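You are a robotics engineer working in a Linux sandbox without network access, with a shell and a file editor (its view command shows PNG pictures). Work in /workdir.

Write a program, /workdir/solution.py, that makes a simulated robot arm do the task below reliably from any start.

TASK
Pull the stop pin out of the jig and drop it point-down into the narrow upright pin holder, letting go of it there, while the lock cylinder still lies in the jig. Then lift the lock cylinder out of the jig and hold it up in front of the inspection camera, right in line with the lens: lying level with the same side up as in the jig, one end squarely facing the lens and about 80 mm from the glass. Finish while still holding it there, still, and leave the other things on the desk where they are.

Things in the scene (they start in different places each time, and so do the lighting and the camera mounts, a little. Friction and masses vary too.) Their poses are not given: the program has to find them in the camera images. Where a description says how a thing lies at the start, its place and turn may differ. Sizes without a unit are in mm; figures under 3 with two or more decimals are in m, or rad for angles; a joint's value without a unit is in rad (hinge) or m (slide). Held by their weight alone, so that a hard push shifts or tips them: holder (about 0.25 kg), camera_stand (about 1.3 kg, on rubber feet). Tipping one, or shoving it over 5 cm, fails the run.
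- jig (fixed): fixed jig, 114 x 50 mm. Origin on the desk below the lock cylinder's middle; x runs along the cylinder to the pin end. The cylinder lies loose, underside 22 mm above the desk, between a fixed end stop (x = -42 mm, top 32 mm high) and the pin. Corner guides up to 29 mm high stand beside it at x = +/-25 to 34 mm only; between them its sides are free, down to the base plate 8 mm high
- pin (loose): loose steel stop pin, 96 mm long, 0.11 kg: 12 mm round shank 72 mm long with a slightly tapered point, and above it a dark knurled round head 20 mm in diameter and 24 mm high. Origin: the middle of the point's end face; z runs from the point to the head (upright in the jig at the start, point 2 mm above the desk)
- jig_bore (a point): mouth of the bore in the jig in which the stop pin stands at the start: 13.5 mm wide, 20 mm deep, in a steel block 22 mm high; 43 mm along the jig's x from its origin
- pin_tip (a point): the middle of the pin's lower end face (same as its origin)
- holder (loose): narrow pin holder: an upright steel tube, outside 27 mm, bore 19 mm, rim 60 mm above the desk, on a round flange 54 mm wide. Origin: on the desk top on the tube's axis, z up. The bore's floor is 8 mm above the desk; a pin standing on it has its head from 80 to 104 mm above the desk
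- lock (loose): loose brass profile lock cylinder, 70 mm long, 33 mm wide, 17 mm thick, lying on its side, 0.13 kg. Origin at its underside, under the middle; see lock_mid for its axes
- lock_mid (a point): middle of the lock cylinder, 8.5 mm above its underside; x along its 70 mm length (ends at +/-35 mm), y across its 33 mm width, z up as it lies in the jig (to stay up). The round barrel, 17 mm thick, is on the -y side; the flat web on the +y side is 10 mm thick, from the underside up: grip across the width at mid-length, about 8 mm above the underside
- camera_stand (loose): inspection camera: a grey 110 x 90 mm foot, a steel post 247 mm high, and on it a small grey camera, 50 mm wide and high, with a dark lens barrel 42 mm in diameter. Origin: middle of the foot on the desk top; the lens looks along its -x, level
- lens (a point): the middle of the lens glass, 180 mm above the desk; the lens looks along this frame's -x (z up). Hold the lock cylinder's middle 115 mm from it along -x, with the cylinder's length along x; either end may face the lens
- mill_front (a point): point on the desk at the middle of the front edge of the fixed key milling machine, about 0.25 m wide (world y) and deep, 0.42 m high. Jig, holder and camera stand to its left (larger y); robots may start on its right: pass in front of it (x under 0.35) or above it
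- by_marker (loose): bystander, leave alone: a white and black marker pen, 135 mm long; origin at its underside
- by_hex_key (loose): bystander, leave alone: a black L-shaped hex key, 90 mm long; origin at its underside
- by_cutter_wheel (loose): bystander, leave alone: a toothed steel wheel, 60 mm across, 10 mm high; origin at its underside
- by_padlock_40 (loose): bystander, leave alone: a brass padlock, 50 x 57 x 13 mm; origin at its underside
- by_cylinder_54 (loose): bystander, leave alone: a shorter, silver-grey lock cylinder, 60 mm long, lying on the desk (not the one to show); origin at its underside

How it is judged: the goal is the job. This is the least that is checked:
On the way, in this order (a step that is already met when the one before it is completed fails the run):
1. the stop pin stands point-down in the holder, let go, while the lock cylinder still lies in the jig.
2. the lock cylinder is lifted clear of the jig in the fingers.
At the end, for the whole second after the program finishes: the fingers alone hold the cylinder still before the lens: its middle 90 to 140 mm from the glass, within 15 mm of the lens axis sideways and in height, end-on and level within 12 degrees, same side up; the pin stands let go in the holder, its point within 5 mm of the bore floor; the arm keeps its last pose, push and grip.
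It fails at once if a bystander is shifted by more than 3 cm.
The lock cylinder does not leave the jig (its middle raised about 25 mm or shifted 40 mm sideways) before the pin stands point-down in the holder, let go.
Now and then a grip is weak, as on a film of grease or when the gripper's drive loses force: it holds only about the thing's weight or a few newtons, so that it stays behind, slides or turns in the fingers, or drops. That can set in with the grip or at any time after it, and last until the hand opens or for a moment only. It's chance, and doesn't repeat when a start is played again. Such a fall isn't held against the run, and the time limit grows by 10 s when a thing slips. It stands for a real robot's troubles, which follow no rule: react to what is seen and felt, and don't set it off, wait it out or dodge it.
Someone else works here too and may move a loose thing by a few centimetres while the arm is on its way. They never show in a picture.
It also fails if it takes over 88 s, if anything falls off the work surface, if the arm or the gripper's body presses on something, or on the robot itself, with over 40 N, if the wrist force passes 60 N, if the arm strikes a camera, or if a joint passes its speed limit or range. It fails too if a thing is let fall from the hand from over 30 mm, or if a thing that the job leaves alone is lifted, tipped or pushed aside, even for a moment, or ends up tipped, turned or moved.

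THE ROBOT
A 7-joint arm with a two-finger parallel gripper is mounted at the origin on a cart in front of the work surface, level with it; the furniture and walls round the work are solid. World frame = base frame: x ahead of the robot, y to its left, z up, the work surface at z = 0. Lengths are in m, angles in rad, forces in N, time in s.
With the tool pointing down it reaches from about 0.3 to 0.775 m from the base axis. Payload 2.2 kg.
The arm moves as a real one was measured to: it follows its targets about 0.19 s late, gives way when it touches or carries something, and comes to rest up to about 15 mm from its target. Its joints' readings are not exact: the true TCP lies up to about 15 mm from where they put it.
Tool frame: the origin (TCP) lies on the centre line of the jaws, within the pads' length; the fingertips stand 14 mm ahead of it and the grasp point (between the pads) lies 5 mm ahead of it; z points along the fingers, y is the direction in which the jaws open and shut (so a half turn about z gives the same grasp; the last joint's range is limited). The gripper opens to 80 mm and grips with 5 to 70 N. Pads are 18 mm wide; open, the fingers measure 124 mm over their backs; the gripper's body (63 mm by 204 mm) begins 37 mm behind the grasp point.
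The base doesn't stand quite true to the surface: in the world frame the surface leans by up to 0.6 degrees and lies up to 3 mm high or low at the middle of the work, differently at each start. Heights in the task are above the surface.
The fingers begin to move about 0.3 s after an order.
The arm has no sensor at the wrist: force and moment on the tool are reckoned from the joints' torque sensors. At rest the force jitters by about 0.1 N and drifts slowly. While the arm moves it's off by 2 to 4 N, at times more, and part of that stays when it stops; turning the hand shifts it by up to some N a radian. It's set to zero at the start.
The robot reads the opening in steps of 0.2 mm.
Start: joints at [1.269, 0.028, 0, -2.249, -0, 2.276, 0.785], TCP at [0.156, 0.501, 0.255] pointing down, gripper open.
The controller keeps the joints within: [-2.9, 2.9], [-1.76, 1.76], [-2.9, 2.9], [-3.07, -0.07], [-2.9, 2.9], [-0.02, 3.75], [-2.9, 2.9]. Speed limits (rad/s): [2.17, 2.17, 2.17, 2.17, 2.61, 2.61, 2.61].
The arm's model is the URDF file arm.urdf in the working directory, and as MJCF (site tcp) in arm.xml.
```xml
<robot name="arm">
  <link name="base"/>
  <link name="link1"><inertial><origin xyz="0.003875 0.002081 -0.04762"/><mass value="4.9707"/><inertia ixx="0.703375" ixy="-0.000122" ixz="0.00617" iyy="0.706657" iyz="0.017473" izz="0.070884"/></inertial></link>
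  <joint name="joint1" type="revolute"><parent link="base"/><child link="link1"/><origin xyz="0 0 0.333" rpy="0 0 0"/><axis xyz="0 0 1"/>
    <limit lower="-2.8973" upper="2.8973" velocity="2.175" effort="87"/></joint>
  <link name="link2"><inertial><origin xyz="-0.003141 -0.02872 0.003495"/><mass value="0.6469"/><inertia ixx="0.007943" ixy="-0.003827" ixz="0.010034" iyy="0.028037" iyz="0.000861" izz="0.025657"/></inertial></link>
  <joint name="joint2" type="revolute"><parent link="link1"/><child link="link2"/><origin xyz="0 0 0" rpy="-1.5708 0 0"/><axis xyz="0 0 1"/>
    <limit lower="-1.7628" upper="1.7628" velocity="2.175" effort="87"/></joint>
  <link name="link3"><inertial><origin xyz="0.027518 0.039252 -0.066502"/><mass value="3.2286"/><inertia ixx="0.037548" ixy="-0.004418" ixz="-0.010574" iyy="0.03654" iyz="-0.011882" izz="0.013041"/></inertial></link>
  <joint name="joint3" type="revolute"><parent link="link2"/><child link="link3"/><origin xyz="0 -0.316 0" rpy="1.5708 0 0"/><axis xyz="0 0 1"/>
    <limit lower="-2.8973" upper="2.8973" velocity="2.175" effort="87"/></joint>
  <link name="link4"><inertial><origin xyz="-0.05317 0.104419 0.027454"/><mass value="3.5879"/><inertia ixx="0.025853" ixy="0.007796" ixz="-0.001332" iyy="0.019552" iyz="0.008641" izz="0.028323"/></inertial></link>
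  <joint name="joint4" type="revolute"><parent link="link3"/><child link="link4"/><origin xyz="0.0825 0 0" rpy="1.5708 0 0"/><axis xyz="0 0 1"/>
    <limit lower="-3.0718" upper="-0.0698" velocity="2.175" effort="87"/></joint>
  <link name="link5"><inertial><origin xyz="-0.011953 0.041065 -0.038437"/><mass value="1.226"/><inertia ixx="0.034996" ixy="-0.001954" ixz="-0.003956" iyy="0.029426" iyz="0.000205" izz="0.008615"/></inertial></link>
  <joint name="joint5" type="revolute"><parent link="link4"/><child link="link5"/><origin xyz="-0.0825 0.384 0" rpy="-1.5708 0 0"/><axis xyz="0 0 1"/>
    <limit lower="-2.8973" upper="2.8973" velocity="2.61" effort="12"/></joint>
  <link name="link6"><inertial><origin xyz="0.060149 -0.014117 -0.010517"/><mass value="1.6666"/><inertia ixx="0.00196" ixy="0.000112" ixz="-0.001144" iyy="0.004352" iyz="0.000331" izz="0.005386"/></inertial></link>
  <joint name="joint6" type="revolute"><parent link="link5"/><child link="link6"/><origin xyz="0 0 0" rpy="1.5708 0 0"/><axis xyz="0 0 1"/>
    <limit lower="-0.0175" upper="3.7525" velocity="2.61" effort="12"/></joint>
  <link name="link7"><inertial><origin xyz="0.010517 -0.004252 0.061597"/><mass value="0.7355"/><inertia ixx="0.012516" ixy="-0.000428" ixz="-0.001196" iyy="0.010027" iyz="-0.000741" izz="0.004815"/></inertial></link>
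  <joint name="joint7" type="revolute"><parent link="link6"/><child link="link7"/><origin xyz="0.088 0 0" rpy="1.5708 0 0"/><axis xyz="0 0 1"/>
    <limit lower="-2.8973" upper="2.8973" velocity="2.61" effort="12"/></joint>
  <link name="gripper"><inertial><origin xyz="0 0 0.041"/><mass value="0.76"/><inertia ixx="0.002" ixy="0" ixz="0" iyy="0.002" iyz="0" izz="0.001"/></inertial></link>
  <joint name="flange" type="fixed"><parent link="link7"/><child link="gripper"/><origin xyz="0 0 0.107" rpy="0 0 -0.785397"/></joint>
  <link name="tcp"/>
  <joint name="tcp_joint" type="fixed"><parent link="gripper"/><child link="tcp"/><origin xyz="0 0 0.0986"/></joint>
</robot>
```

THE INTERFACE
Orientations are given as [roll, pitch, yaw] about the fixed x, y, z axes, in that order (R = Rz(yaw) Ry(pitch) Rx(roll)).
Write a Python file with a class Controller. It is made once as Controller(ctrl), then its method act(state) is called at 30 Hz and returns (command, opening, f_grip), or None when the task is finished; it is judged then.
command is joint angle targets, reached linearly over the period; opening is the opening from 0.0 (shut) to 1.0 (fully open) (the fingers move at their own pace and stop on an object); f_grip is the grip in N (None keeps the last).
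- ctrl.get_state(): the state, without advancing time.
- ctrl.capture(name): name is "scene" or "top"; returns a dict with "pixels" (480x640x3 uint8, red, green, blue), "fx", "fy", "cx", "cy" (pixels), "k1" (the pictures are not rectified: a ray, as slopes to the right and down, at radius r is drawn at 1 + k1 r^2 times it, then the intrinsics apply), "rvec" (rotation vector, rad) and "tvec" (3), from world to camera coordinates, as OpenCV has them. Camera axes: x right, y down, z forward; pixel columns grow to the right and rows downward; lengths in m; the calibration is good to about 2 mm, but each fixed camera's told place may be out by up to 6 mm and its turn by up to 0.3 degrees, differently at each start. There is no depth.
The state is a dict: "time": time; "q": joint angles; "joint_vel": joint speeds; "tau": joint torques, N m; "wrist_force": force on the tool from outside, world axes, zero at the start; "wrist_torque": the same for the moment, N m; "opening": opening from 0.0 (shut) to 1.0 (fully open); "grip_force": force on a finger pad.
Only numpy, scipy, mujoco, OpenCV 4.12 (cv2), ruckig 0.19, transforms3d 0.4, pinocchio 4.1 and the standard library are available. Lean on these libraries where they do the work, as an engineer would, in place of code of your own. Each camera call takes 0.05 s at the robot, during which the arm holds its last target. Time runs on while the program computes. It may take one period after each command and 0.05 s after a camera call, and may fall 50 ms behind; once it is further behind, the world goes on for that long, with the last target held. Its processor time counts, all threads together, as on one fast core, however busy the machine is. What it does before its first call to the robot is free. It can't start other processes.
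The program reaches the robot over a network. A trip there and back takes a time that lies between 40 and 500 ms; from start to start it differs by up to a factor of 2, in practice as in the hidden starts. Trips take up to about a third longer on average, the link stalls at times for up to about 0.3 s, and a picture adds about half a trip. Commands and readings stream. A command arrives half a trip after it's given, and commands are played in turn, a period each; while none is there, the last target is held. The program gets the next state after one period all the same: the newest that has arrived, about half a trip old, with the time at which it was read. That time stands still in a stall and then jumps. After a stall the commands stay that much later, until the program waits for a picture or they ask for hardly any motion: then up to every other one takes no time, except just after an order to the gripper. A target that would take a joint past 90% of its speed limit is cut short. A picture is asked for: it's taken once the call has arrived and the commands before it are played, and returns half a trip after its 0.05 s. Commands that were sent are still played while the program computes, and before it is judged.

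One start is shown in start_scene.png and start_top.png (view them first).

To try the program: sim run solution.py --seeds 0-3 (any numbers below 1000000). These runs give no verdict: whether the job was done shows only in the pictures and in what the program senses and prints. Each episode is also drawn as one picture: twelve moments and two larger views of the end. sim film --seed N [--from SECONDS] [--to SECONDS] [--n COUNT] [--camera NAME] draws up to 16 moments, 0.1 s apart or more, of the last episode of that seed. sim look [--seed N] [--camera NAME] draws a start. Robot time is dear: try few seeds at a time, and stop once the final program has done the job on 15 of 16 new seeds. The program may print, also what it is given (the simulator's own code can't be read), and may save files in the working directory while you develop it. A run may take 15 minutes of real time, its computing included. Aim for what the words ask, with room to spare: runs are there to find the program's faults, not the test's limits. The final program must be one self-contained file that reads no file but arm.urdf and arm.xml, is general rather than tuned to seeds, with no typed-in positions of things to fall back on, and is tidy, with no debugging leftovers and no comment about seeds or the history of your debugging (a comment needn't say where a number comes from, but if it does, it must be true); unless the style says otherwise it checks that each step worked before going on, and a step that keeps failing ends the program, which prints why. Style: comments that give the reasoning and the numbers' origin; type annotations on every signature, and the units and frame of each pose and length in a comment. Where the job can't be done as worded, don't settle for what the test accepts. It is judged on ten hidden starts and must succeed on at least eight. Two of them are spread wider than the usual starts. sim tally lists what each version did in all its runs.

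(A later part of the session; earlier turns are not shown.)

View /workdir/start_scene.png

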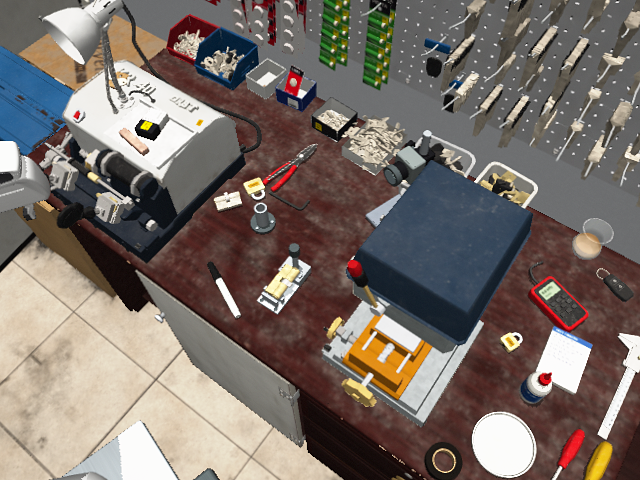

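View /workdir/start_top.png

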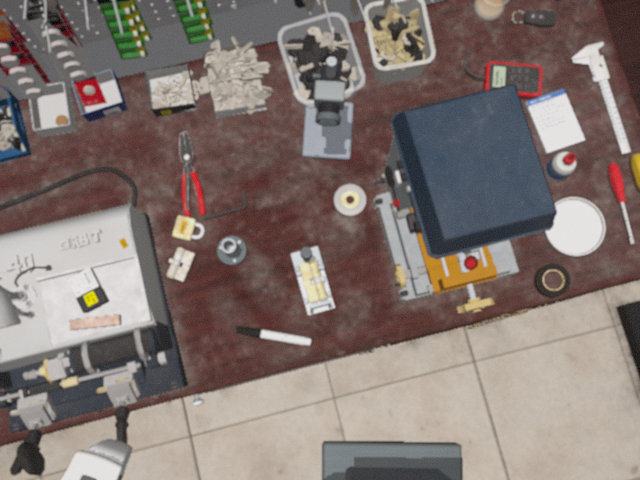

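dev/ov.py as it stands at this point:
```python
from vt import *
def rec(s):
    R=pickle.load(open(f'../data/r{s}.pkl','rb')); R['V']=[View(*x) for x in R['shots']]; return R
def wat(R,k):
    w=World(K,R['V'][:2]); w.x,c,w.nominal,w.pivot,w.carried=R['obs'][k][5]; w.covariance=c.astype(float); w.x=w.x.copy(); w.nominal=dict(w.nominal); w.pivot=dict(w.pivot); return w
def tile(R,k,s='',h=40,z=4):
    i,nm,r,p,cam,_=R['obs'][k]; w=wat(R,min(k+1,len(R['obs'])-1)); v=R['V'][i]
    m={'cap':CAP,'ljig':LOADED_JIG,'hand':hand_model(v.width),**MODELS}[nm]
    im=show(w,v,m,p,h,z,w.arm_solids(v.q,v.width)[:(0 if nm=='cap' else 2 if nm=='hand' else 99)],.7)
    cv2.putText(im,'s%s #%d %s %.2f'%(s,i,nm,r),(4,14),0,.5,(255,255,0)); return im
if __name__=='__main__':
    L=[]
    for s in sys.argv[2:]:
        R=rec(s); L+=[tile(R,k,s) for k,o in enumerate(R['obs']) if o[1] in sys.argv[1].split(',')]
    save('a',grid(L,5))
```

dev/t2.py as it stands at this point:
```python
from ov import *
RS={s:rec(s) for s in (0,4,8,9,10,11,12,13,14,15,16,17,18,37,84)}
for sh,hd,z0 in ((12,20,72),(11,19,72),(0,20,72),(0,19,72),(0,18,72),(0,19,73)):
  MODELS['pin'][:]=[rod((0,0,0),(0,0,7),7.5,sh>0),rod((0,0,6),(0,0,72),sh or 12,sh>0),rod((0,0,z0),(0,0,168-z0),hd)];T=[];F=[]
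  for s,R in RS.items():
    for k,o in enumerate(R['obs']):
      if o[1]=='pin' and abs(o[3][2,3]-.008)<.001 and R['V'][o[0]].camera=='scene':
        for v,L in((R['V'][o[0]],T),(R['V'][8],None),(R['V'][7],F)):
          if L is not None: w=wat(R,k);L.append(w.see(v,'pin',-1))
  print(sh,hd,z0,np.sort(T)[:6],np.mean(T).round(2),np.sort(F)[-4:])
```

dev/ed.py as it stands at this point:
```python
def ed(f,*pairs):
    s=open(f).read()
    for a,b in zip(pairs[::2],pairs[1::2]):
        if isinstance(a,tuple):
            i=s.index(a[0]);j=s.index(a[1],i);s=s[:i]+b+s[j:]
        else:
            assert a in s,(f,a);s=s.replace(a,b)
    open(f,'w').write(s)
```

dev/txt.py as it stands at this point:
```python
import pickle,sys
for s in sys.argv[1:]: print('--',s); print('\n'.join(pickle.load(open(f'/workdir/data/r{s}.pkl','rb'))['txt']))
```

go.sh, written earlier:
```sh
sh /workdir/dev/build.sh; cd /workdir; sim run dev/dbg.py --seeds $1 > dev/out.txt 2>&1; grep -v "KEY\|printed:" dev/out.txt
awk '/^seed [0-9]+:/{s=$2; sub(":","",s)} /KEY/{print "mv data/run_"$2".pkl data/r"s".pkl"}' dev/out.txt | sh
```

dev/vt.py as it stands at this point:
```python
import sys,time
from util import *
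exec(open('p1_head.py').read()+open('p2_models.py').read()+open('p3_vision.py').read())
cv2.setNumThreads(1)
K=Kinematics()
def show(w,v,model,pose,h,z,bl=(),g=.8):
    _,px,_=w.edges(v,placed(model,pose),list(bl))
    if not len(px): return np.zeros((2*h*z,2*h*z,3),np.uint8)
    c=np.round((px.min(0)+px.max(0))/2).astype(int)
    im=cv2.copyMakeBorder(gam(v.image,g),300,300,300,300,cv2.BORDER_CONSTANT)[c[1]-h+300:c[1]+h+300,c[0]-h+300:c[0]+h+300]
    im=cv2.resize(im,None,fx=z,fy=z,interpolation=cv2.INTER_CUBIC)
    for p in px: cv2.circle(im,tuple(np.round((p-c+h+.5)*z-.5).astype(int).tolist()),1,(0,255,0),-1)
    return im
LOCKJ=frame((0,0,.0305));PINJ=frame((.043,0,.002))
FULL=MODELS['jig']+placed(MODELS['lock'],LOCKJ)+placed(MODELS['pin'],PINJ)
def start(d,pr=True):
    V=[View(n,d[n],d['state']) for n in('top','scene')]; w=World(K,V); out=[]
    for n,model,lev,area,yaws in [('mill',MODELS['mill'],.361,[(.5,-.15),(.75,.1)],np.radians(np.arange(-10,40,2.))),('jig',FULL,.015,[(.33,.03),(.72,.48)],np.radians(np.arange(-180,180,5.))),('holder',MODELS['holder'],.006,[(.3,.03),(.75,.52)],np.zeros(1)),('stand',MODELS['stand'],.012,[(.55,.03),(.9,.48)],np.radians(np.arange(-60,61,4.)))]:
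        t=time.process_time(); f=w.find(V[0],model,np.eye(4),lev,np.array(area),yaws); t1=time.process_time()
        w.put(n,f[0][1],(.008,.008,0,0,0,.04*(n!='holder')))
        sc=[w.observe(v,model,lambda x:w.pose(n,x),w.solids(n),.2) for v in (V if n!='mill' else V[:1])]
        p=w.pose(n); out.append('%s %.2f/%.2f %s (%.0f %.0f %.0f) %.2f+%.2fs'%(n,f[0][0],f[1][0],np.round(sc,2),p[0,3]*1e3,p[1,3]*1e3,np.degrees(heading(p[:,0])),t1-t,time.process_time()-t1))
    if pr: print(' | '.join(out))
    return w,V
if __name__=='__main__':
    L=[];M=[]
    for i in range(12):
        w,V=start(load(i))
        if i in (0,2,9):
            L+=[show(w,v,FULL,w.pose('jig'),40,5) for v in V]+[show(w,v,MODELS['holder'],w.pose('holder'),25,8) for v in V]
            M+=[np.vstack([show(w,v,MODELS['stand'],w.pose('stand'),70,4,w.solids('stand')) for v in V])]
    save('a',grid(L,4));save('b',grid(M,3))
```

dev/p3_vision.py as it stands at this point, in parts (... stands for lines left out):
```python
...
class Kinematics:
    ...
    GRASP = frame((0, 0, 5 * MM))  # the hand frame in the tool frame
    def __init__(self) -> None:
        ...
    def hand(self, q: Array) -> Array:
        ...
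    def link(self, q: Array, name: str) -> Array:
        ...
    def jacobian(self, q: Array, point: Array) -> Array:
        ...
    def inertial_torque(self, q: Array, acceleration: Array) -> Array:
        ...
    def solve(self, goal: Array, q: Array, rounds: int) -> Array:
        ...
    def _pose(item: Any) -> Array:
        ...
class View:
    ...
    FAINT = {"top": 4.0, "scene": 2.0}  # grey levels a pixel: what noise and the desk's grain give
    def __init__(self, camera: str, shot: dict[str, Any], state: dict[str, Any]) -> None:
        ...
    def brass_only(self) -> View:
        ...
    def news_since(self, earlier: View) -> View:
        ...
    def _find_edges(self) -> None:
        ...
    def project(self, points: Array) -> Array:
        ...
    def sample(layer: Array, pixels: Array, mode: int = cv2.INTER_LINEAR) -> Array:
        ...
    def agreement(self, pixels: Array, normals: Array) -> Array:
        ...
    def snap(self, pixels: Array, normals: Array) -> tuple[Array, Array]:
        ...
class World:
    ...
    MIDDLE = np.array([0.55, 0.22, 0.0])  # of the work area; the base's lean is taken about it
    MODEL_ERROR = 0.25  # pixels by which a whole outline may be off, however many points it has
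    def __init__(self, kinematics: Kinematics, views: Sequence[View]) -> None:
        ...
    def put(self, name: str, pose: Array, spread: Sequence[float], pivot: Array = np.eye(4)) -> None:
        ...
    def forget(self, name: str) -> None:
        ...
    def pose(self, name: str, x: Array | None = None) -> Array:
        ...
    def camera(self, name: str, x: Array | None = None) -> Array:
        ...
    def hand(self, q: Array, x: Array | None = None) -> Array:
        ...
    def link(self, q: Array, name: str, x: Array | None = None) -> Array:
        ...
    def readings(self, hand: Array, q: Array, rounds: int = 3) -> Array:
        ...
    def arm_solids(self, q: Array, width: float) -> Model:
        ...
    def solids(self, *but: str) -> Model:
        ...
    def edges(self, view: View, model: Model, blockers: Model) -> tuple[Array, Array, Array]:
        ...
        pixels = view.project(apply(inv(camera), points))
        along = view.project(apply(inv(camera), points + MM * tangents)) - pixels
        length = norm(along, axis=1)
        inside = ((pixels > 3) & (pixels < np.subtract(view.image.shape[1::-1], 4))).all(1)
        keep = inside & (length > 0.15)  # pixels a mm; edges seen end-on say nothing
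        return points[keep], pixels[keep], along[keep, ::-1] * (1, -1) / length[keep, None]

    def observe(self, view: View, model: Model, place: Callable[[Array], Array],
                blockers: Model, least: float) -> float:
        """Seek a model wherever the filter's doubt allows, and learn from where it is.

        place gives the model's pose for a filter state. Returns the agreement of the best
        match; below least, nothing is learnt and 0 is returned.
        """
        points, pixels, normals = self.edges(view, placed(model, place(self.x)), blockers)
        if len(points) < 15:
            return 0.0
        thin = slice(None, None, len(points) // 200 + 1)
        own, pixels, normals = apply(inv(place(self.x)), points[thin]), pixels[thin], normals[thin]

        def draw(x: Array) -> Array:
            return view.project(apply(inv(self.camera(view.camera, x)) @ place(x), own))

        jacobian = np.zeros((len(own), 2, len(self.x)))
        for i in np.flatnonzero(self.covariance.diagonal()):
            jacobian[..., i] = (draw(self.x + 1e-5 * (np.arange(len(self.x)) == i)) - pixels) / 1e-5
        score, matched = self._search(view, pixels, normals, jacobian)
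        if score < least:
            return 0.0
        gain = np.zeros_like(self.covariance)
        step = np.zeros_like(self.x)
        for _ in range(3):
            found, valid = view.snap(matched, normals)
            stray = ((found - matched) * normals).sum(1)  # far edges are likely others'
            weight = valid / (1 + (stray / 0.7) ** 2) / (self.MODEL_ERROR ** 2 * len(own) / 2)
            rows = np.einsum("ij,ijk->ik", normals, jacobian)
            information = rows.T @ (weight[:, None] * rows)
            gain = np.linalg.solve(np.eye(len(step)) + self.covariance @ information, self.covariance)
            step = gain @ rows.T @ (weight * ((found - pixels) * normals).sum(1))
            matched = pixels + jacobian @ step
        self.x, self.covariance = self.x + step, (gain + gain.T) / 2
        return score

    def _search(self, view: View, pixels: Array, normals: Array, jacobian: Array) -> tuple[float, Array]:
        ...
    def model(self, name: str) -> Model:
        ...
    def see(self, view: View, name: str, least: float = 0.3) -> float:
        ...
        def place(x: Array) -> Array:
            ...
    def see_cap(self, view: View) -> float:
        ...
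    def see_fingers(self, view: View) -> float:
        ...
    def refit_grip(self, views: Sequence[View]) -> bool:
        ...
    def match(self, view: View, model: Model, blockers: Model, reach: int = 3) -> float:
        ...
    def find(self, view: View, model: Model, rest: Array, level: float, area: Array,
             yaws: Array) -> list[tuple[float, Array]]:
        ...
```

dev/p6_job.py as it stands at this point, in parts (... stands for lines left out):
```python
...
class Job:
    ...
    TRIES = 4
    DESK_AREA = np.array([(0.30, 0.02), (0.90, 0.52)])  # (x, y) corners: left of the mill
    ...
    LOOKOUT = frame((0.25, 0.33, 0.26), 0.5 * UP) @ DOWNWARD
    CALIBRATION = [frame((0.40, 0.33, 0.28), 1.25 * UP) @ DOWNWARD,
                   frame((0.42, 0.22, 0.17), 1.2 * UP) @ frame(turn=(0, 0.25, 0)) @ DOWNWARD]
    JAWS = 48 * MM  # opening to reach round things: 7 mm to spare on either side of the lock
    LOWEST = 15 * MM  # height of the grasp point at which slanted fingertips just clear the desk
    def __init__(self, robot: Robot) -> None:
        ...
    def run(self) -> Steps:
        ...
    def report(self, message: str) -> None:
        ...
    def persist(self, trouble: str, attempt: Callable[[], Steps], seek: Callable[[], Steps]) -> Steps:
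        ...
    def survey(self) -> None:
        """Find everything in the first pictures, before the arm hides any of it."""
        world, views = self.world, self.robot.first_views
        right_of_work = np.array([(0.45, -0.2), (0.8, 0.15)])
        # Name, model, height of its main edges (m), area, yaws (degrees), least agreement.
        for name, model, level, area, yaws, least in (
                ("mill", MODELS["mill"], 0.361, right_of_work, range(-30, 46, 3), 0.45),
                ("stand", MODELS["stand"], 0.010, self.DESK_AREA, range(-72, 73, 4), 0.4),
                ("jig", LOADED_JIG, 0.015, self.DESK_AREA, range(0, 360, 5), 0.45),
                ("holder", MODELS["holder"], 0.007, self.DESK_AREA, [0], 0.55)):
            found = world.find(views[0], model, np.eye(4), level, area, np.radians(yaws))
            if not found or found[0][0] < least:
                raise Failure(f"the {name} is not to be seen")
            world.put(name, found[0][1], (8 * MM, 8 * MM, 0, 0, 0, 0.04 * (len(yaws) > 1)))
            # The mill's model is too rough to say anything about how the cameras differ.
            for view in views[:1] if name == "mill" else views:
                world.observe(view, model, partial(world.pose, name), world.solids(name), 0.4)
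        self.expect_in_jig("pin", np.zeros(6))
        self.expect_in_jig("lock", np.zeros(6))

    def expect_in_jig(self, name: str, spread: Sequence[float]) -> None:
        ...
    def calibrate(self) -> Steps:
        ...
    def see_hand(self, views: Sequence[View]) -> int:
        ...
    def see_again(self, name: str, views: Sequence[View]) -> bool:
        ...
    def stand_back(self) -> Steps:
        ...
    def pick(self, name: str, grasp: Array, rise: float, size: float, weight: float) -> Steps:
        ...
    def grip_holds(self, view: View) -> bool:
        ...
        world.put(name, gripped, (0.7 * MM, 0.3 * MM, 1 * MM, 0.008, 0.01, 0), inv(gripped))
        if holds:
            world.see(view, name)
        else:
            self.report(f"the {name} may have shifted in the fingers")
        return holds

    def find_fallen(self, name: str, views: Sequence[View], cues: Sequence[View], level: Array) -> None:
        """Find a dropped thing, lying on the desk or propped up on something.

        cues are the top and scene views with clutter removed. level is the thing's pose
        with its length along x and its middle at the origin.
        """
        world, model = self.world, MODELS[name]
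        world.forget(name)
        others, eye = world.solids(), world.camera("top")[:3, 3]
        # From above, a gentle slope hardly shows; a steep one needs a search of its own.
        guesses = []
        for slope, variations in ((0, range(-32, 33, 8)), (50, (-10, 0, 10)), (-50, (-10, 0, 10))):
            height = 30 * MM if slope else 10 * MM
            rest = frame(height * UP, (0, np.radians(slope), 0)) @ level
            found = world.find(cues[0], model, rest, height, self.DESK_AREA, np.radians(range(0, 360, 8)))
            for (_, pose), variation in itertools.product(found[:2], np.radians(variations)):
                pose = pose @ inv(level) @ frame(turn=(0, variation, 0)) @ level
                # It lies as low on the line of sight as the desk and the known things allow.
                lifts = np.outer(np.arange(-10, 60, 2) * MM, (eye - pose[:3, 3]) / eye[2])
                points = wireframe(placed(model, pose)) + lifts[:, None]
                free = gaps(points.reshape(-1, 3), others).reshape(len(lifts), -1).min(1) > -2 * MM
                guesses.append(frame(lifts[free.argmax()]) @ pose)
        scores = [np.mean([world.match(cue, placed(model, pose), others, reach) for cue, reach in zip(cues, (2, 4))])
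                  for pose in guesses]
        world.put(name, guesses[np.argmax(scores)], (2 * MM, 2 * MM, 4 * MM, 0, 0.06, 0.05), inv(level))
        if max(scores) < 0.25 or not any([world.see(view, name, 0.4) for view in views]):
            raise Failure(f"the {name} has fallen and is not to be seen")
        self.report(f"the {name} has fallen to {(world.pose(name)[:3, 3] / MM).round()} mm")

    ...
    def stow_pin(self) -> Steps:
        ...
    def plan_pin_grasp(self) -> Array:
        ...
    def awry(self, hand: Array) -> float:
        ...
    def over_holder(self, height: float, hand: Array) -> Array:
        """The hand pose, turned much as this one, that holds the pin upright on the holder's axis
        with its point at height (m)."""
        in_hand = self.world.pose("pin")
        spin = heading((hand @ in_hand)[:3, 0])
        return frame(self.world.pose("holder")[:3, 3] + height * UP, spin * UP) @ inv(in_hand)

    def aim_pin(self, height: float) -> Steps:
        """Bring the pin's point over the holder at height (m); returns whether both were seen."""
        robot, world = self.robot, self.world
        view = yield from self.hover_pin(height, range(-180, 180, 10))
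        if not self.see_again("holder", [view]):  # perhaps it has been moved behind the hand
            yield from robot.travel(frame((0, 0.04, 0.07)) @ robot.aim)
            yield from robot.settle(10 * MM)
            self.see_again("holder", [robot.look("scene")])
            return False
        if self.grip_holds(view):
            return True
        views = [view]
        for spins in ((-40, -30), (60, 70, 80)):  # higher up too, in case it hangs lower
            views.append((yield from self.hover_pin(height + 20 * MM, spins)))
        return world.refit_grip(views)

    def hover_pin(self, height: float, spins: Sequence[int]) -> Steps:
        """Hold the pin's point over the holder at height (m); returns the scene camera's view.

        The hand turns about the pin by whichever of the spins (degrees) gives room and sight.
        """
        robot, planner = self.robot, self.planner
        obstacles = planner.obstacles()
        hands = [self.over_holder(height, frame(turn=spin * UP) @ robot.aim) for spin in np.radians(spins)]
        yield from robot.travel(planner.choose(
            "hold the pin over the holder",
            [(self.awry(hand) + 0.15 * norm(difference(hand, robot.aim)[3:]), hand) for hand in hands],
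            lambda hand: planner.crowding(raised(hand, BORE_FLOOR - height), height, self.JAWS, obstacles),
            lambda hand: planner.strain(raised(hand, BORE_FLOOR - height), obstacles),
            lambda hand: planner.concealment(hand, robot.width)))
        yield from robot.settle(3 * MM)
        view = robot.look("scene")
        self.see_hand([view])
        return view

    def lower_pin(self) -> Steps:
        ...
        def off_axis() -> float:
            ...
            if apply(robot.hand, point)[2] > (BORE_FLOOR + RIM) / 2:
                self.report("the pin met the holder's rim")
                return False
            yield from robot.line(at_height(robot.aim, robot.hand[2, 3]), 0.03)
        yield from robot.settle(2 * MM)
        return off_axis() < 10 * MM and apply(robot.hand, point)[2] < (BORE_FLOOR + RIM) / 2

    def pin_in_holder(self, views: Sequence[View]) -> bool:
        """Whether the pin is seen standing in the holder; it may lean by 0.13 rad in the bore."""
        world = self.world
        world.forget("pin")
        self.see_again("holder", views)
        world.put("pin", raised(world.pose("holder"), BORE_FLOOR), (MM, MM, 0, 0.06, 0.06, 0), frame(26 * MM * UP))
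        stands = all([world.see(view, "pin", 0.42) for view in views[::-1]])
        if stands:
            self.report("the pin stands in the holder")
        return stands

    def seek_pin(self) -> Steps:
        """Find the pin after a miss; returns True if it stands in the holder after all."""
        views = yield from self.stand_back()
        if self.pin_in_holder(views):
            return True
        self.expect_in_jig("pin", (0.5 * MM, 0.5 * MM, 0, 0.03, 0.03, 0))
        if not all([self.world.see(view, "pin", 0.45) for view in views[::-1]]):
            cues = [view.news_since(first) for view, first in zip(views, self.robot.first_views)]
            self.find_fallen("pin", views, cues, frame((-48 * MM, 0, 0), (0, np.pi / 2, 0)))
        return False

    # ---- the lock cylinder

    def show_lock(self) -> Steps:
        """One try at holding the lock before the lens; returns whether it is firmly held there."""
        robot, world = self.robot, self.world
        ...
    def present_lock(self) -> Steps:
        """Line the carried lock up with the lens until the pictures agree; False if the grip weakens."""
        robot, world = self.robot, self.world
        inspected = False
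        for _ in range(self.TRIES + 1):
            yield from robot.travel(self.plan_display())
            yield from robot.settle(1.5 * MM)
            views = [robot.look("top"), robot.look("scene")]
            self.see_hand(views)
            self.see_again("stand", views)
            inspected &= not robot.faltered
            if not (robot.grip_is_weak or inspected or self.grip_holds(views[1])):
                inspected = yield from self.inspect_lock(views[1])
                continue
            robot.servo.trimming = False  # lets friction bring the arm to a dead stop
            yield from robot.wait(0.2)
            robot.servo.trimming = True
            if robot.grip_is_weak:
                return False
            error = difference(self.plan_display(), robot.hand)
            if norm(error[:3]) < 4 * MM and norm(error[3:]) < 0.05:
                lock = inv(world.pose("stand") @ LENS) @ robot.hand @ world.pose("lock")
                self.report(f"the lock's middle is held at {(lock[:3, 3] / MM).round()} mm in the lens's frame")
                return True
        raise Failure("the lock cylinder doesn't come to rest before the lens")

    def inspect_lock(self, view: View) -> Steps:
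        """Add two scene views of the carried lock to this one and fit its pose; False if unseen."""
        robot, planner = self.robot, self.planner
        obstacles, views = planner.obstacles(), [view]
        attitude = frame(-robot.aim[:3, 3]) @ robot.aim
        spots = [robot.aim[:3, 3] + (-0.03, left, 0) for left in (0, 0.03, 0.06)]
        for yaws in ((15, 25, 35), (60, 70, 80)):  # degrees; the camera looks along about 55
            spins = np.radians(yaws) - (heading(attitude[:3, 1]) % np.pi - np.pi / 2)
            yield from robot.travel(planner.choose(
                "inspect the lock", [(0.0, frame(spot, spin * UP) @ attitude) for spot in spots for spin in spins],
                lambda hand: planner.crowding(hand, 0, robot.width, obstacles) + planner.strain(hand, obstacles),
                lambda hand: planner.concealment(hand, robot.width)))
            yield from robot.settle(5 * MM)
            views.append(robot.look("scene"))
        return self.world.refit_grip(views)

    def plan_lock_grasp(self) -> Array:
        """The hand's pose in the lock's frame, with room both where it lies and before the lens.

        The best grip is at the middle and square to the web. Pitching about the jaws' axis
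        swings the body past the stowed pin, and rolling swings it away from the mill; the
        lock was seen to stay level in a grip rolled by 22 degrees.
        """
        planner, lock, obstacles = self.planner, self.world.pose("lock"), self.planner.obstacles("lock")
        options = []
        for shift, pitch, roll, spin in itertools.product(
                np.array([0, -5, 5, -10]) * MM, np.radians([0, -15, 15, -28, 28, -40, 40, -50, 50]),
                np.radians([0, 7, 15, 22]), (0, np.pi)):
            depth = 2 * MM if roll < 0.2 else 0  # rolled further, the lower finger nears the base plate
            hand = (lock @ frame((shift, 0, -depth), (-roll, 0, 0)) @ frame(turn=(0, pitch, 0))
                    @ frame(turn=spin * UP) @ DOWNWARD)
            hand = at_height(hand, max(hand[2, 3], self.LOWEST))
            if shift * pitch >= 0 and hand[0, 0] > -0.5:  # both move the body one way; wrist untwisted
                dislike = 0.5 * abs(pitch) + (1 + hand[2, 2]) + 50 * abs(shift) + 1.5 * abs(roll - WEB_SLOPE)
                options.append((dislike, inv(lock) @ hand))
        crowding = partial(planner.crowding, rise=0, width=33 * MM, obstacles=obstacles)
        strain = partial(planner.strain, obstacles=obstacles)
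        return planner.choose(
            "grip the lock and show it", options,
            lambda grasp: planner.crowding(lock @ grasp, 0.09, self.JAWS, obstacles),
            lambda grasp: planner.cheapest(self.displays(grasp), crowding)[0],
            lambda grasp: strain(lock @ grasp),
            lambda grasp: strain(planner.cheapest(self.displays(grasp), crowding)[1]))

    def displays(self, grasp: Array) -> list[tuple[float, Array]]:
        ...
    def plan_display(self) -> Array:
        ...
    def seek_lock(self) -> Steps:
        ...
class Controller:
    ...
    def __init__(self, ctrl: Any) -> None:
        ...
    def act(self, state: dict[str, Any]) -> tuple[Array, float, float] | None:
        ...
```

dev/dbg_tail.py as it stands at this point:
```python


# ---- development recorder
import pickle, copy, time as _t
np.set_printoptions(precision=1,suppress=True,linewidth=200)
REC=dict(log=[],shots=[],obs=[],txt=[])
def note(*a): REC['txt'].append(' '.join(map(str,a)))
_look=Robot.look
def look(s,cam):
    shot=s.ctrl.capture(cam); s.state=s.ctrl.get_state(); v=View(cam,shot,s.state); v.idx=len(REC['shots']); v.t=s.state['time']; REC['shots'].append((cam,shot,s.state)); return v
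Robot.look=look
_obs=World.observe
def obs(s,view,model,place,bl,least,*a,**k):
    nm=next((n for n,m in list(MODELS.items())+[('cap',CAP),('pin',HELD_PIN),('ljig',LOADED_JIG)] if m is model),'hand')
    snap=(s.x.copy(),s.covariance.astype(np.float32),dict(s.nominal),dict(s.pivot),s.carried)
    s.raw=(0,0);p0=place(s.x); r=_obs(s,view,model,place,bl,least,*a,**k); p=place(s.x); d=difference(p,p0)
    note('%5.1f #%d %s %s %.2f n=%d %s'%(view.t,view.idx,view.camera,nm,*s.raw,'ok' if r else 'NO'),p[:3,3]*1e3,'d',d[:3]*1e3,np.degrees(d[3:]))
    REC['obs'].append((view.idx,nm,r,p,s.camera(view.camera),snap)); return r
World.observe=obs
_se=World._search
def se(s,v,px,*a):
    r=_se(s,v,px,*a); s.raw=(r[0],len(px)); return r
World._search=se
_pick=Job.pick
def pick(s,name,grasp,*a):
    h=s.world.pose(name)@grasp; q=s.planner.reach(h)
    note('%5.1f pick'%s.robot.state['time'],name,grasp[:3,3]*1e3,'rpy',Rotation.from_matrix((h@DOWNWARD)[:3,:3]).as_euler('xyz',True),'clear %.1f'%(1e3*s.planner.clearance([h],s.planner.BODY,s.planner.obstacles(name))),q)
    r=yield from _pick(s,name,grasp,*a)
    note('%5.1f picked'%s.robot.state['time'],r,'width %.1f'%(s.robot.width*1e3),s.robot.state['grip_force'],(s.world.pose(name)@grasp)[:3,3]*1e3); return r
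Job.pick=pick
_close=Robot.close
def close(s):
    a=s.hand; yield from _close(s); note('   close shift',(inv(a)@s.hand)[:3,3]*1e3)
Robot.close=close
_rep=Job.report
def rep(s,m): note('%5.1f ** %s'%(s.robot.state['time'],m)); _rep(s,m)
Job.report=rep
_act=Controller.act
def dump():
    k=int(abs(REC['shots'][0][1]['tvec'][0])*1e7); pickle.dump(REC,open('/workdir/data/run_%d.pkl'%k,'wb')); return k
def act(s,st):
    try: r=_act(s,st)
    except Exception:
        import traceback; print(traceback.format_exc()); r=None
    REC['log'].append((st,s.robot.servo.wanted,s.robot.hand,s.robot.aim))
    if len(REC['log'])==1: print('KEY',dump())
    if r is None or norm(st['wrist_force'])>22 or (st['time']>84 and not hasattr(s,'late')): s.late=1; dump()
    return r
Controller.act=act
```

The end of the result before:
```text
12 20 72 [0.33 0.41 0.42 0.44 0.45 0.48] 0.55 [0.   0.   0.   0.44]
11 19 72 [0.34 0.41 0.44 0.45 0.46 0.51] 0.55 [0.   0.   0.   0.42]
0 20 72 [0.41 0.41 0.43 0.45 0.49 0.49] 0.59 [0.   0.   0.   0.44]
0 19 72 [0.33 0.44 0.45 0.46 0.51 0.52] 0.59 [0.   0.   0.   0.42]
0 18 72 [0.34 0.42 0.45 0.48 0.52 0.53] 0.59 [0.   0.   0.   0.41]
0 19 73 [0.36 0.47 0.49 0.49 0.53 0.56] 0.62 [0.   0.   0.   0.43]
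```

```bash
cd /workdir/dev; python -c "
from ov import *
L=[]
for s,i in ((37,13),(37,11),(15,11),(14,11)):
  R=rec(s);k=[k for k,o in enumerate(R['obs']) if o[0]==i and o[1]=='pin'][0];w=wat(R,k);v=R['V'][i];sc=w.see(v,'pin',0)
  P,px,n=w.edges(v,placed(MODELS['pin'],w.pose('pin')),w.solids('pin'))
  a=np.array([v.agreement(px[None,j:j+1],n[j:j+1])[0] for j in range(len(px))]);print(sc,a.mean(),a.round(1))
  c=px.mean(0).round().astype(int);im=cv2.resize(gam(v.image[c[1]-14:c[1]+14,c[0]-14:c[0]+14],.7),None,fx=14,fy=14,interpolation=0)
  for p,x in zip(px,a): cv2.circle(im,tuple(((p-c+14.5)*14).astype(int).tolist()),3,(int(127-127*x),int(127+127*x),0),-1)
  L.append(im)
save('a',grid(L,4))"
```

View /workdir/dev/a.png

```text
0.33228403329849243 0.3243414 [ 0.1  0.5  0.8  0.4  0.5  0.7 -0.1 -0.6  0.6 -0.1  0.9  0.8 -0.3  0.4 -0.5 -0.2  0.2 -0.6 -0.4 -0.2  1.   1.   0.9  0.8  1.   1.   0.6 -0.1  0.6  1.   1.   1.   1.   0.8 -0.8  0.1  0.8  0.2  0.1
 -0.1 -0.   0.1  0.5  0.8  0.8  0.4  0.5 -0.2 -0.6 -0.5 -0.1  0.5  0.6]
0.4183792471885681 0.39175558 [ 0.5  0.1  0.5  0.6  0.6  0.7 -0.5 -0.5  0.4  0.   0.8  0.8 -0.2  0.6 -0.5 -0.1  0.2  0.2  0.6  0.2  0.9  0.9  1.   0.9  1.   0.9  0.7  0.3 -0.4  0.8  0.9  0.8  0.8  0.2 -0.8  0.3  0.9 -0.   0.1
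 -0.3 -0.   0.4  0.8  0.9  0.9  0.4  0.4  0.  -0.2  0.1  0.3  0.7  0.8]
0.4527798295021057 0.43959215 [ 0.6  0.1  0.6  0.7  0.9  0.6 -0.4 -0.5  0.6  0.6  1.   0.9  0.4  0.5 -0.6  0.4  0.5  0.7  0.3  0.4  0.5  0.1  0.5  0.6  0.8  0.8  0.7  0.9  0.9  0.7  0.2  0.2  0.6  0.  -0.7  0.5  0.8  0.8  0.8
  0.6  0.3  0.2  0.5  0.8  0.8  0.8  0.7  0.5  0.4  0.5 -0.6 -0.5]
0.4084687829017639 0.41793275 [-0.5 -0.5  0.5  0.5 -0.2 -0.7  0.7  0.9  1.   0.9  1.   0.7  0.7 -0.6  0.1  0.6  0.5  0.4  0.4  0.2  0.6  0.6  0.5  0.6  0.6  0.5  0.5  0.4  0.4  0.5  0.4  0.5  0.6  0.7  0.7 -0.3  0.3  0.3  0.2
  0.3  0.4  0.6  0.7  0.5  0.5  0.4  0.4  0.6  0.6  0.6  0.7]
```

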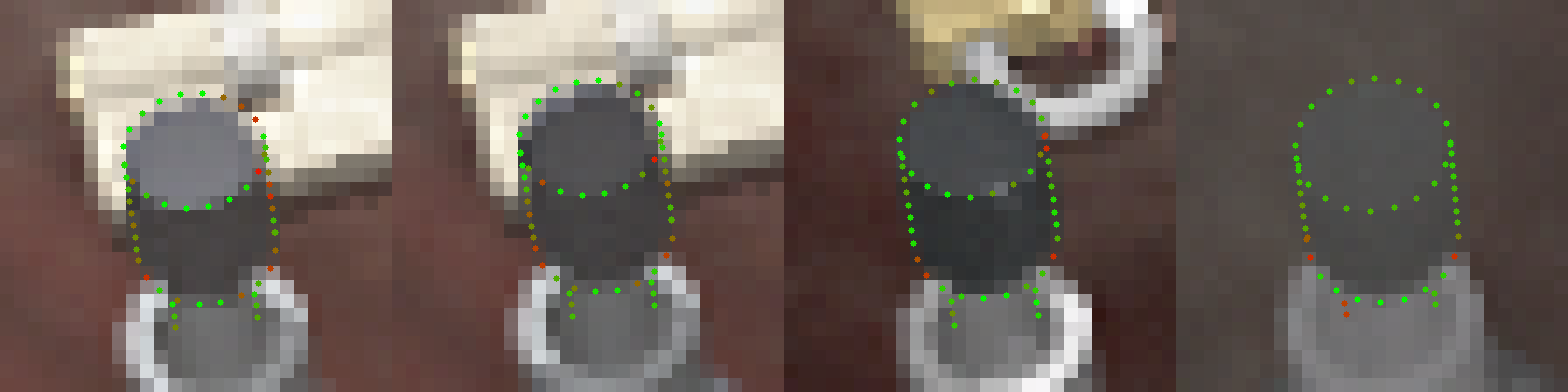

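```bash
cd /workdir/dev; cat > t2.py <<'E'
from ov import *
RS={s:rec(s) for s in (0,4,8,9,10,11,12,13,14,15,16,17,18,37,84)}
def feat(w,v,first):
    sc=w.see(v.news_since(first) if v is not first else v,'pin',-1)
    if sc==0: return None
    H=w.pose('holder')[:3,3];e=w.camera('scene')[:3,3]-H;e[2]=0;e/=norm(e);s=np.cross(UP,e)
    P=np.array([H+.06*UP-.0115*e,H+.06*UP+.0115*s,H+.06*UP-.0115*s,H+.035*UP+.0135*e,apply(w.pose('pin'),.084*UP)+.01*e])
    c=v.sample(v.image,v.project(apply(inv(w.camera('scene')),P))[None])[0];b=c.mean(1)
    return sc,b[0]/b[3],b[4]/b[3],(c[4,0]-c[4,1:].mean())/b[4]
T=[];F=[]
for s,R in RS.items():
    for k,o in enumerate(R['obs']):
      if o[1]=='pin' and abs(o[3][2,3]-.008)<.001 and R['V'][o[0]].camera=='scene': T.append(feat(wat(R,k),R['V'][o[0]],R['V'][1]))
    for i in (1,3,7):
      k=[k for k,o in enumerate(R['obs']) if o[0]==max(i,2)][0];w=wat(R,k);v=R['V'][i];w.forget('pin')
      w.put('holder',w.pose('holder'),(.016,.016,0,0,0,0))
      if w.see(v,'holder',.5):
        w.put("pin", raised(w.pose("holder"), BORE_FLOOR), (MM, MM, 0, 0.06, 0.06, 0), frame(26 * MM * UP));f=feat(w,v,R['V'][1])
        if f:F.append(f+(i,))
print(np.array(T).T);F=np.array(F)
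for i in(1,3,7):print(F[F[:,4]==i].T)
E
OMP_NUM_THREADS=1 python t2.py
```

```text
[[ 0.35  0.55  0.51  0.55  0.65  0.62  0.46  0.5   0.38  0.34  0.51  0.53  0.39  0.31  0.25  0.57]
 [ 0.46  0.5   0.43  0.37  0.54  0.38  0.39  0.42  0.51  0.26  0.34  0.4   0.5   0.54  0.55  0.45]
 [ 0.47  0.5   0.43  0.37  0.54  0.37  0.37  0.39  0.51  0.27  0.36  0.39  0.51  0.54  0.56  0.45]
 [ 0.02  0.08  0.05 -0.09  0.05 -0.04 -0.   -0.05  0.02 -0.02  0.04 -0.    0.07  0.03  0.07  0.02]]
[[ 0.3   0.5   0.43  0.44  0.3   0.56  0.19  0.7   0.52  0.31  0.27  0.54  0.33  0.31  0.52]
 [ 2.12  2.66  2.29  2.61  1.58  2.13  2.69  1.89  1.42  1.83  2.8   2.43  2.31  2.15  1.75]
 [ 0.64  0.96  1.04  1.05  1.01  1.24  0.45  2.16  1.18  0.65  0.98  1.26  0.97  2.5   1.04]
 [ 0.33  0.05  0.05 -0.02  0.02  0.    0.74 -0.01 -0.    0.43 -0.02  0.08  0.02  0.09  0.03]
 [ 1.    1.    1.    1.    1.    1.    1.    1.    1.    1.    1.    1.    1.    1.    1.  ]]
[[ 0.05  0.08  0.03  0.08  0.06  0.05  0.07  0.09  0.14  0.07  0.12  0.1   0.04  0.05  0.09]
 [ 2.24  2.78  2.62  2.47  0.66  2.08  2.29  1.94  1.44  1.88  2.6   2.4   2.35  2.26  1.78]
 [ 0.77  1.41  1.25  2.15  0.86  2.03  3.13  1.    0.49  0.45  1.21  0.9   1.89  0.58  1.8 ]
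 [ 0.3   0.25  0.05  0.05  0.02  0.   -0.01 -0.03  0.47  0.86 -0.01  0.08 -0.01  0.73  0.01]
 [ 3.    3.    3.    3.    3.    3.    3.    3.    3.    3.    3.    3.    3.    3.    3.  ]]
[]
```

```bash
cd /workdir/dev; python - <<'E'
from ed import ed
ed('p3_vision.py','''    def observe(self''','''    def brightness(self, view: View, points: Array) -> Array:
        """The grey level that the view shows at each of the points (m)."""
        pixels = view.project(apply(inv(self.camera(view.camera)), points))
        return view.sample(view.image, pixels[None])[0].mean(1)

    def observe(self''')
ed('p6_job.py',
'range(-30, 46, 3), 0.45','range(-30, 46, 2), 0.3','range(-72, 73, 4), 0.4','range(-72, 73, 4), 0.35','[0], 0.55','[0], 0.5',
'''    def find_fallen(''','''    def inspect_grip(self, view: View) -> Steps:
        """Add two more scene views of the carried thing and fit its pose; returns False if unseen.

        One view alone can't tell a slide between the pads from a turn.
        """
        robot, planner = self.robot, self.planner
        obstacles, views, start = planner.obstacles(), [view], robot.aim
        eye = self.world.camera("scene")[:3, 3]
        hands = [frame(start[:3, 3] + (-0.02, side, 0.02), spin * UP) @ frame(-start[:3, 3]) @ start
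                 for side in (0, -0.04, 0.04, 0.08) for spin in np.radians(range(-90, 91, 10))]

        def aspect(hand: Array) -> Array:
            """The direction to the camera in the hand frame."""
            return apply(inv(hand), eye) / norm(eye - hand[:3, 3])

        def dislike(hand: Array) -> float:
            novelty = min(norm(aspect(hand) - aspect(self.world.hand(seen.q))) for seen in views)
            shift, turn = norm(difference(hand, robot.aim).reshape(2, 3), axis=1)
            return 3 * np.exp(-(novelty / 0.17) ** 2) + 3 * shift + 0.2 * turn

        for _ in range(2):
            yield from robot.travel(planner.choose(
                "inspect its grip", [(dislike(hand), hand) for hand in hands],
                lambda hand: planner.crowding(hand, 0, robot.width, obstacles),
                lambda hand: planner.strain(hand, obstacles) + planner.concealment(hand, robot.width)))
            yield from robot.settle(5 * MM)
            views.append(robot.look("scene"))
        return self.world.refit_grip(views)

    def find_fallen(''',
('        if self.grip_holds(view):','    def hover_pin'),'''        if self.grip_holds(view):
            return True
        seen = yield from self.inspect_grip(view)
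        yield from self.hover_pin(height)
        return seen and not robot.faltered

''',
'self.hover_pin(height, range(-180, 180, 10))','self.hover_pin(height)','height: float, spins: Sequence[int])','height: float)',
'The hand turns about the pin by whichever of the spins (degrees) gives room and sight.','The hand turns about the pin so as to have room all the way down and not to hide it.',
'''robot.aim) for spin in np.radians(spins)]''','''robot.aim)
                 for spin in np.radians(range(-180, 180, 10))]''',
'frame((0, 0.04, 0.07)) @ robot.aim','raised(robot.aim, 0.1)',
('    def inspect_lock(','    def plan_lock_grasp'),'','self.inspect_lock(','self.inspect_grip(',
('    def pin_in_holder(','    def seek_pin'),'''    def pin_in_holder(self, views: Sequence[View]) -> bool:
        """Whether the last of the views, the scene camera's, shows the pin standing in the holder.

        An empty holder's far rim is brighter than the side of its tube. The pin covers it,
        and its head is half as bright as the tube.
        """
        world = self.world
        world.forget("pin")
        self.see_again("holder", views)
        foot = world.pose("holder")[:3, 3]
        facing = frame(foot, heading(world.camera("scene")[:3, 3] - foot) * UP)
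        spots = apply(facing, np.array([(13.5, 0, 35), (-11.5, 0, 60), (10, 0, 92)]) * MM)
        tube, far_rim, head = world.brightness(views[-1], spots)
        if far_rim > 1.15 * tube or min(far_rim, head) > 0.78 * tube:
            return False
        # It may lean by up to 0.13 rad, about the middle of the bore.
        world.put("pin", frame(foot + BORE_FLOOR * UP), (MM, MM, 0, 0.05, 0.05, 0), frame(26 * MM * UP))
        world.see(views[-1], "pin", 0.45)
        self.report("the pin stands in the holder")
        return True

''',
'if not all([self.world.see(view, "pin", 0.45) for view in views[::-1]]):','if not all(self.world.see(view, "pin", 0.35) for view in views[::-1]):')
ed('dbg_tail.py','_close=Robot.close','''_rf=World.refit_grip
def rf(s,views):
    a=s.pose(s.carried); r=_rf(s,views); d=s.pose(s.carried)@inv(a); note('   refit',r,d[:3,3]*1e3,np.degrees(difference(d,np.eye(4))[3:])); return r
World.refit_grip=rf
_close=Robot.close''')
E
cat > t3.py <<'E'
from ov import *
T=[];F=[]
for i in range(12):
    w,V=start(load(i),False);w.put('lock',w.pose('jig')@LOCKJ,np.zeros(6));w.put('pin',w.pose('jig')@PINJ,(.0005,.0005,0,.03,.03,0));T.append([w.see(v,'pin',0) for v in V[::-1]])
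print(np.array(T).T)
for s in (10,11,37):
    R=rec(s);w=wat(R,-1);w.carried=None;w.put('lock',w.pose('jig')@LOCKJ,np.zeros(6));o=[]
    for v in R['V'][13:11:-1]: w.put('pin',w.pose('jig')@PINJ,(.0005,.0005,0,.03,.03,0));o.append(w.see(v,'pin',-1))
    print(np.array(o))
E
python t3.py; for s in 62 96 78 105; do sh go.sh $s; done;  python txt.py 62 96 78 105| grep  "pick\|scene lock\|scene pin\|close\|refit"
```

```text
[[0.75 0.7  0.81 0.6  0.77 0.78 0.74 0.73 0.67 0.7  0.62 0.76]
 [0.63 0.5  0.62 0.71 0.6  0.67 0.62 0.74 0.69 0.51 0.68 0.73]]
[0.08 0.33]
[0.43 0.43]
[0.09 0.44]
seed 62: ran (83.19 s, 6.39 s of it while the program computed)
  peaks (forces smoothed over 0.04 s; joint_speed as a share of its limit): {'wrist_N': 7.22, 'joint_speed': 0.58}; upsets: ['holder was moved 25 mm at 5.1 s']
     12.8 s  the holder has moved by 25 mm
     12.8 s  the pin may have shifted in the fingers
     24.4 s  the pin met the holder's rim
     26.0 s  the pin may have shifted in the fingers
     44.9 s  the pin may have shifted in the fingers
     64.3 s  the pin may have shifted in the fingers
    Giving up: the pin's point doesn't find the holder's bore
seed 62 drawn, picture: /workdir/pics/film_41_62.png
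1 run
seed 96: ran (47.34 s, 4.22 s of it while the program computed)
  peaks (forces smoothed over 0.04 s; joint_speed as a share of its limit): {'wrist_N': 2.63, 'joint_speed': 0.58}
     13.8 s  the pin may have shifted in the fingers
     25.9 s  the pin stands in the holder
     42.2 s  the stand has moved by 60 mm
     42.2 s  the lock may have shifted in the fingers
    Giving up: the hand can't reach [0.6 0.2 0.2]
seed 96 drawn, picture: /workdir/pics/film_42_96.png
1 run
seed 78: ran (38.96 s, 3.58 s of it while the program computed)
  peaks (forces smoothed over 0.04 s; joint_speed as a share of its limit): {'wrist_N': 3.42, 'joint_speed': 0.56}; upsets: ['holder was moved 18 mm at 3.4 s']
      9.8 s  poor grip on the pin: 18.0 mm, 22 N
     14.6 s  the holder has moved by 18 mm
     14.6 s  the pin may have shifted in the fingers
     24.5 s  the pin stands in the holder
     37.6 s  the lock's middle is held at [-120.    5.   -1.] mm in the lens's frame
seed 78 drawn, picture: /workdir/pics/film_43_78.png
1 run
seed 105: ran (44.96 s, 3.96 s of it while the program computed)
  peaks (forces smoothed over 0.04 s; joint_speed as a share of its limit): {'wrist_N': 3.44, 'joint_speed': 0.71}; upsets: ['holder was moved 29 mm at 5.2 s']
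     13.0 s  the holder has moved by 28 mm
     13.0 s  the pin may have shifted in the fingers
     25.0 s  the pin stands in the holder
     35.3 s  the lock may have shifted in the fingers
     43.6 s  the lock's middle is held at [-115.   -1.   -0.] mm in the lens's frame
seed 105 drawn, picture: /workdir/pics/film_44_105.png
1 run
  6.0 pick pin [ 0.  0. 83.] rpy [ 0.   0.  62.3] clear 82.4 [ 0.5  0.5 -0.  -2.1 -0.   2.6  0.2]
   close shift [ 0.5  0.4 -0.4]
  9.8 picked True width 17.7 49.83511783182621 [0.1 0.  0.7]
 12.8 #8 scene pin 0.77 n=49 ok [451.3 402.9  89.8] d [-1.8  6.8 -4.7] [3.7 0.6 0.1]
 12.8 #8 scene pin 0.77 n=45 ok [452.  407.9  82. ] d [0.  0.8 0.4] [ 0.3 -0.  -0. ]
 14.2 #9 scene pin 0.58 n=44 ok [437.  404.6 102.9] d [-1.4 -0.7  0.6] [-0.3  0.5 -0. ]
 16.4 #10 scene pin 0.44 n=45 ok [428.1 363.7 103. ] d [0.2 0.  0.2] [-0.1 -0.2 -0. ]
   refit True [-0.2 -0.2 12.4] [0.2 6.7 0. ]
 26.0 #13 scene pin 0.69 n=50 ok [425.6 401.4  94.5] d [-2.8 10.1 -2.2] [6.2 1.6 0. ]
   refit False [0. 0. 0.] [ 0. -0. -0.]
 44.9 #17 scene pin 0.75 n=48 ok [425.9 402.9  93.8] d [-2.8 10.2 -2.2] [6.2 1.6 0. ]
   refit False [ 0. -0.  0.] [-0. -0.  0.]
 64.3 #21 scene pin 0.76 n=48 ok [425.3 403.4  91.8] d [-2.8 10.4 -1.5] [6.5 1.7 0. ]
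   refit False [-0.  0.  0.] [-0.  0. -0.]
  6.0 pick pin [ 0.  0. 83.] rpy [ 0.   0.  60.2] clear 50.0 [ 0.6  0.5 -0.  -2.1 -0.   2.6  0.3]
   close shift [0.5 0.3 0.1]
 10.5 picked True width 17.7 49.87652253359556 [-0.1  0.   0.4]
 13.8 #8 scene pin 0.74 n=48 ok [405.  379.7  92.3] d [-1.5  4.  -3.1] [1.8 0.4 0.1]
 13.8 #8 scene pin 0.75 n=47 ok [405.1 380.5  91.1] d [-0.8  1.4  0.2] [0.4 0.2 0. ]
 15.6 #9 scene pin 0.74 n=48 ok [388.9 378.3 110.2] d [ 0.2 -0.  -0.6] [-0.1 -0.1  0. ]
 17.0 #10 scene pin 0.63 n=44 ok [390.4 376.4 110.2] d [-0.5 -0.2  0.1] [-0.1  0.3  0. ]
   refit True [ 0.8 -0.1  4.8] [0.1 2.1 0. ]
 25.9 #14 scene pin 0.63 n=53 ok [407.3 373.8   8.1] d [ 0.1 -1.5  0.1] [-4.3 -0.2  0. ]
 26.0 pick lock [-10.  -0.   0.] rpy [  32.2   45.3 -125.8] clear 4.9 [ 0.9  0.5 -0.3 -2.3 -2.6  2.5  0.2]
   close shift [ 0.2  2.1 -0.2]
 34.6 picked True width 31.7 49.54002829870621 [1.  0.  0.9]
 42.2 #19 scene lock 0.00 n=0 NO [561.5 218.6 177.9] d [0. 0. 0.] [0. 0. 0.]
 42.2 #19 scene lock 0.00 n=0 NO [562.7 220.8 172.7] d [0. 0. 0.] [0. 0. 0.]
 44.0 #20 scene lock 0.70 n=84 ok [543.7 213.5 196.4] d [0.5 0.5 0.5] [ 0.1 -0.1  0. ]
 45.6 #21 scene lock 0.73 n=78 ok [548.1 210.  193.3] d [-0.2  0.2 -0.4] [0. 0. 0.]
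   refit True [ 5.6 -0.   1.8] [-0.1  0.1 -0. ]
  5.8 pick pin [ 0.  0. 83.] rpy [ 0.   0.  54.5] clear 62.5 [ 0.5  0.5 -0.  -2.  -0.   2.5  0.3]
   close shift [ 0.4  0.2 -0.3]
   close shift [-0. -0.  0.]
 11.8 picked True width 17.7 49.99991789460182 [0.3 0.  0.6]
 14.6 #8 scene pin 0.73 n=51 ok [477.4 379.8  93.1] d [-1.3  3.8 -1.9] [1.8 0.2 0.1]
 14.6 #8 scene pin 0.72 n=48 ok [478.5 384.   88.6] d [-1.5 -0.2 -0.7] [-0.3  0.5  0.1]
 16.2 #9 scene pin 0.69 n=45 ok [454.3 381.7 108.6] d [-0.1  0.4  0. ] [-0.1 -0.1  0. ]
 18.1 #10 scene pin 0.62 n=46 ok [462.8 340.9 108.6] d [-0.3 -0.1  0.2] [-0.   0.2 -0. ]
   refit True [ 0.1 -0.3  6.4] [0.3 4.5 0. ]
 24.5 #14 scene pin 0.63 n=53 ok [464.2 363.9   8.1] d [-0.8 -1.5  0.1] [-4.3  2.2  0. ]
 24.6 pick lock [-0.  0.  0.] rpy [-16.9  27.    1.6] clear 13.9 [ 0.5  0.8 -0.  -1.6 -0.1  1.9  1.2]
   close shift [ 0.6 -1.3  0.3]
 31.6 picked True width 31.7 49.94345991881573 [0.3 0.  1.3]
 34.9 #19 scene lock 0.71 n=68 ok [620.8 155.5 177.7] d [ 0.7 -0.6 -1.8] [-0.6  2.2 -0.8]
 34.9 #19 scene lock 0.71 n=68 ok [620.5 155.9 179.2] d [ 0.3 -0.1 -0.3] [-0.1  0.1 -0. ]
 36.1 #21 scene lock 0.72 n=67 ok [621.4 170.9 178.6] d [-0.3 -0.5 -1.6] [-0.5  2.8 -0.7]
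 36.1 #21 scene lock 0.73 n=67 ok [621.8 171.3 179.8] d [ 0.1 -0.2 -0.3] [-0.   0.1 -0. ]
 37.3 #23 scene lock 0.72 n=68 ok [620.3 154.2 178.2] d [ 0.2 -0.4 -1. ] [-0.6  2.  -0.7]
 37.3 #23 scene lock 0.72 n=68 ok [620.3 154.5 179.1] d [ 0.2 -0.1 -0.2] [-0.1  0.1 -0. ]
  5.9 pick pin [-0.  0. 83.] rpy [ 0.  0. 58.] clear 62.0 [ 0.5  0.5 -0.  -2.  -0.   2.5  0.2]
   close shift [ 0.4  0.3 -0.4]
  9.9 picked True width 17.7 49.995451122522354 [0.3 0.  0.6]
 13.0 #8 scene pin 0.75 n=48 ok [482.1 368.3 102.3] d [ 7.  22.9  6.9] [15.  -5.3  0. ]
 13.0 #8 scene pin 0.55 n=47 ok [475.  349.3  91. ] d [-0.8  0.5 -0. ] [0.1 0.3 0. ]
 14.7 #9 scene pin 0.78 n=47 ok [452.9 348.2 110.3] d [-0.8  1.5 -0.5] [0.5 0.3 0. ]
 16.6 #10 scene pin 0.72 n=46 ok [457.9 347.9 110.4] d [-0.6 -0.1  0.2] [-0.1  0.3  0. ]
   refit True [ 0.5 -0.2  4.8] [0.4 2.3 0. ]
 25.0 #14 scene pin 0.50 n=53 ok [497.8 363.4   8. ] d [0.1 0.4 0. ] [ 1.3 -0.1  0. ]
 25.2 pick lock [ 0. -0. -2.] rpy [  0. -28.  13.] clear 9.6 [ 0.9  0.7 -0.4 -2.4 -0.2  3.4  1.4]
   close shift [ 0.3 -4.1 -0.2]
 31.9 picked True width 31.7 40.207228057073124 [-1.3  0.   1.8]
 35.3 #19 scene lock 0.43 n=44 ok [599.5 174.9 174.4] d [-5.  -1.3 -5.8] [  3.5 -20.7  -0. ]
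 35.3 #19 scene lock 0.26 n=26 NO [606.  176.2 183.2] d [0. 0. 0.] [0. 0. 0.]
 39.0 #20 scene lock 0.81 n=56 ok [583.6 176.7 203.7] d [-0.1  1.9  1.3] [ 0.3  0.  -0. ]
 40.7 #21 scene lock 0.65 n=41 ok [584.6 176.5 204.7] d [ 0.5 -0.4  0.1] [-0.3 -0.3 -0.1]
   refit True [ 2.1  0.1 -3.3] [ -0.1 -13.6   0. ]
```

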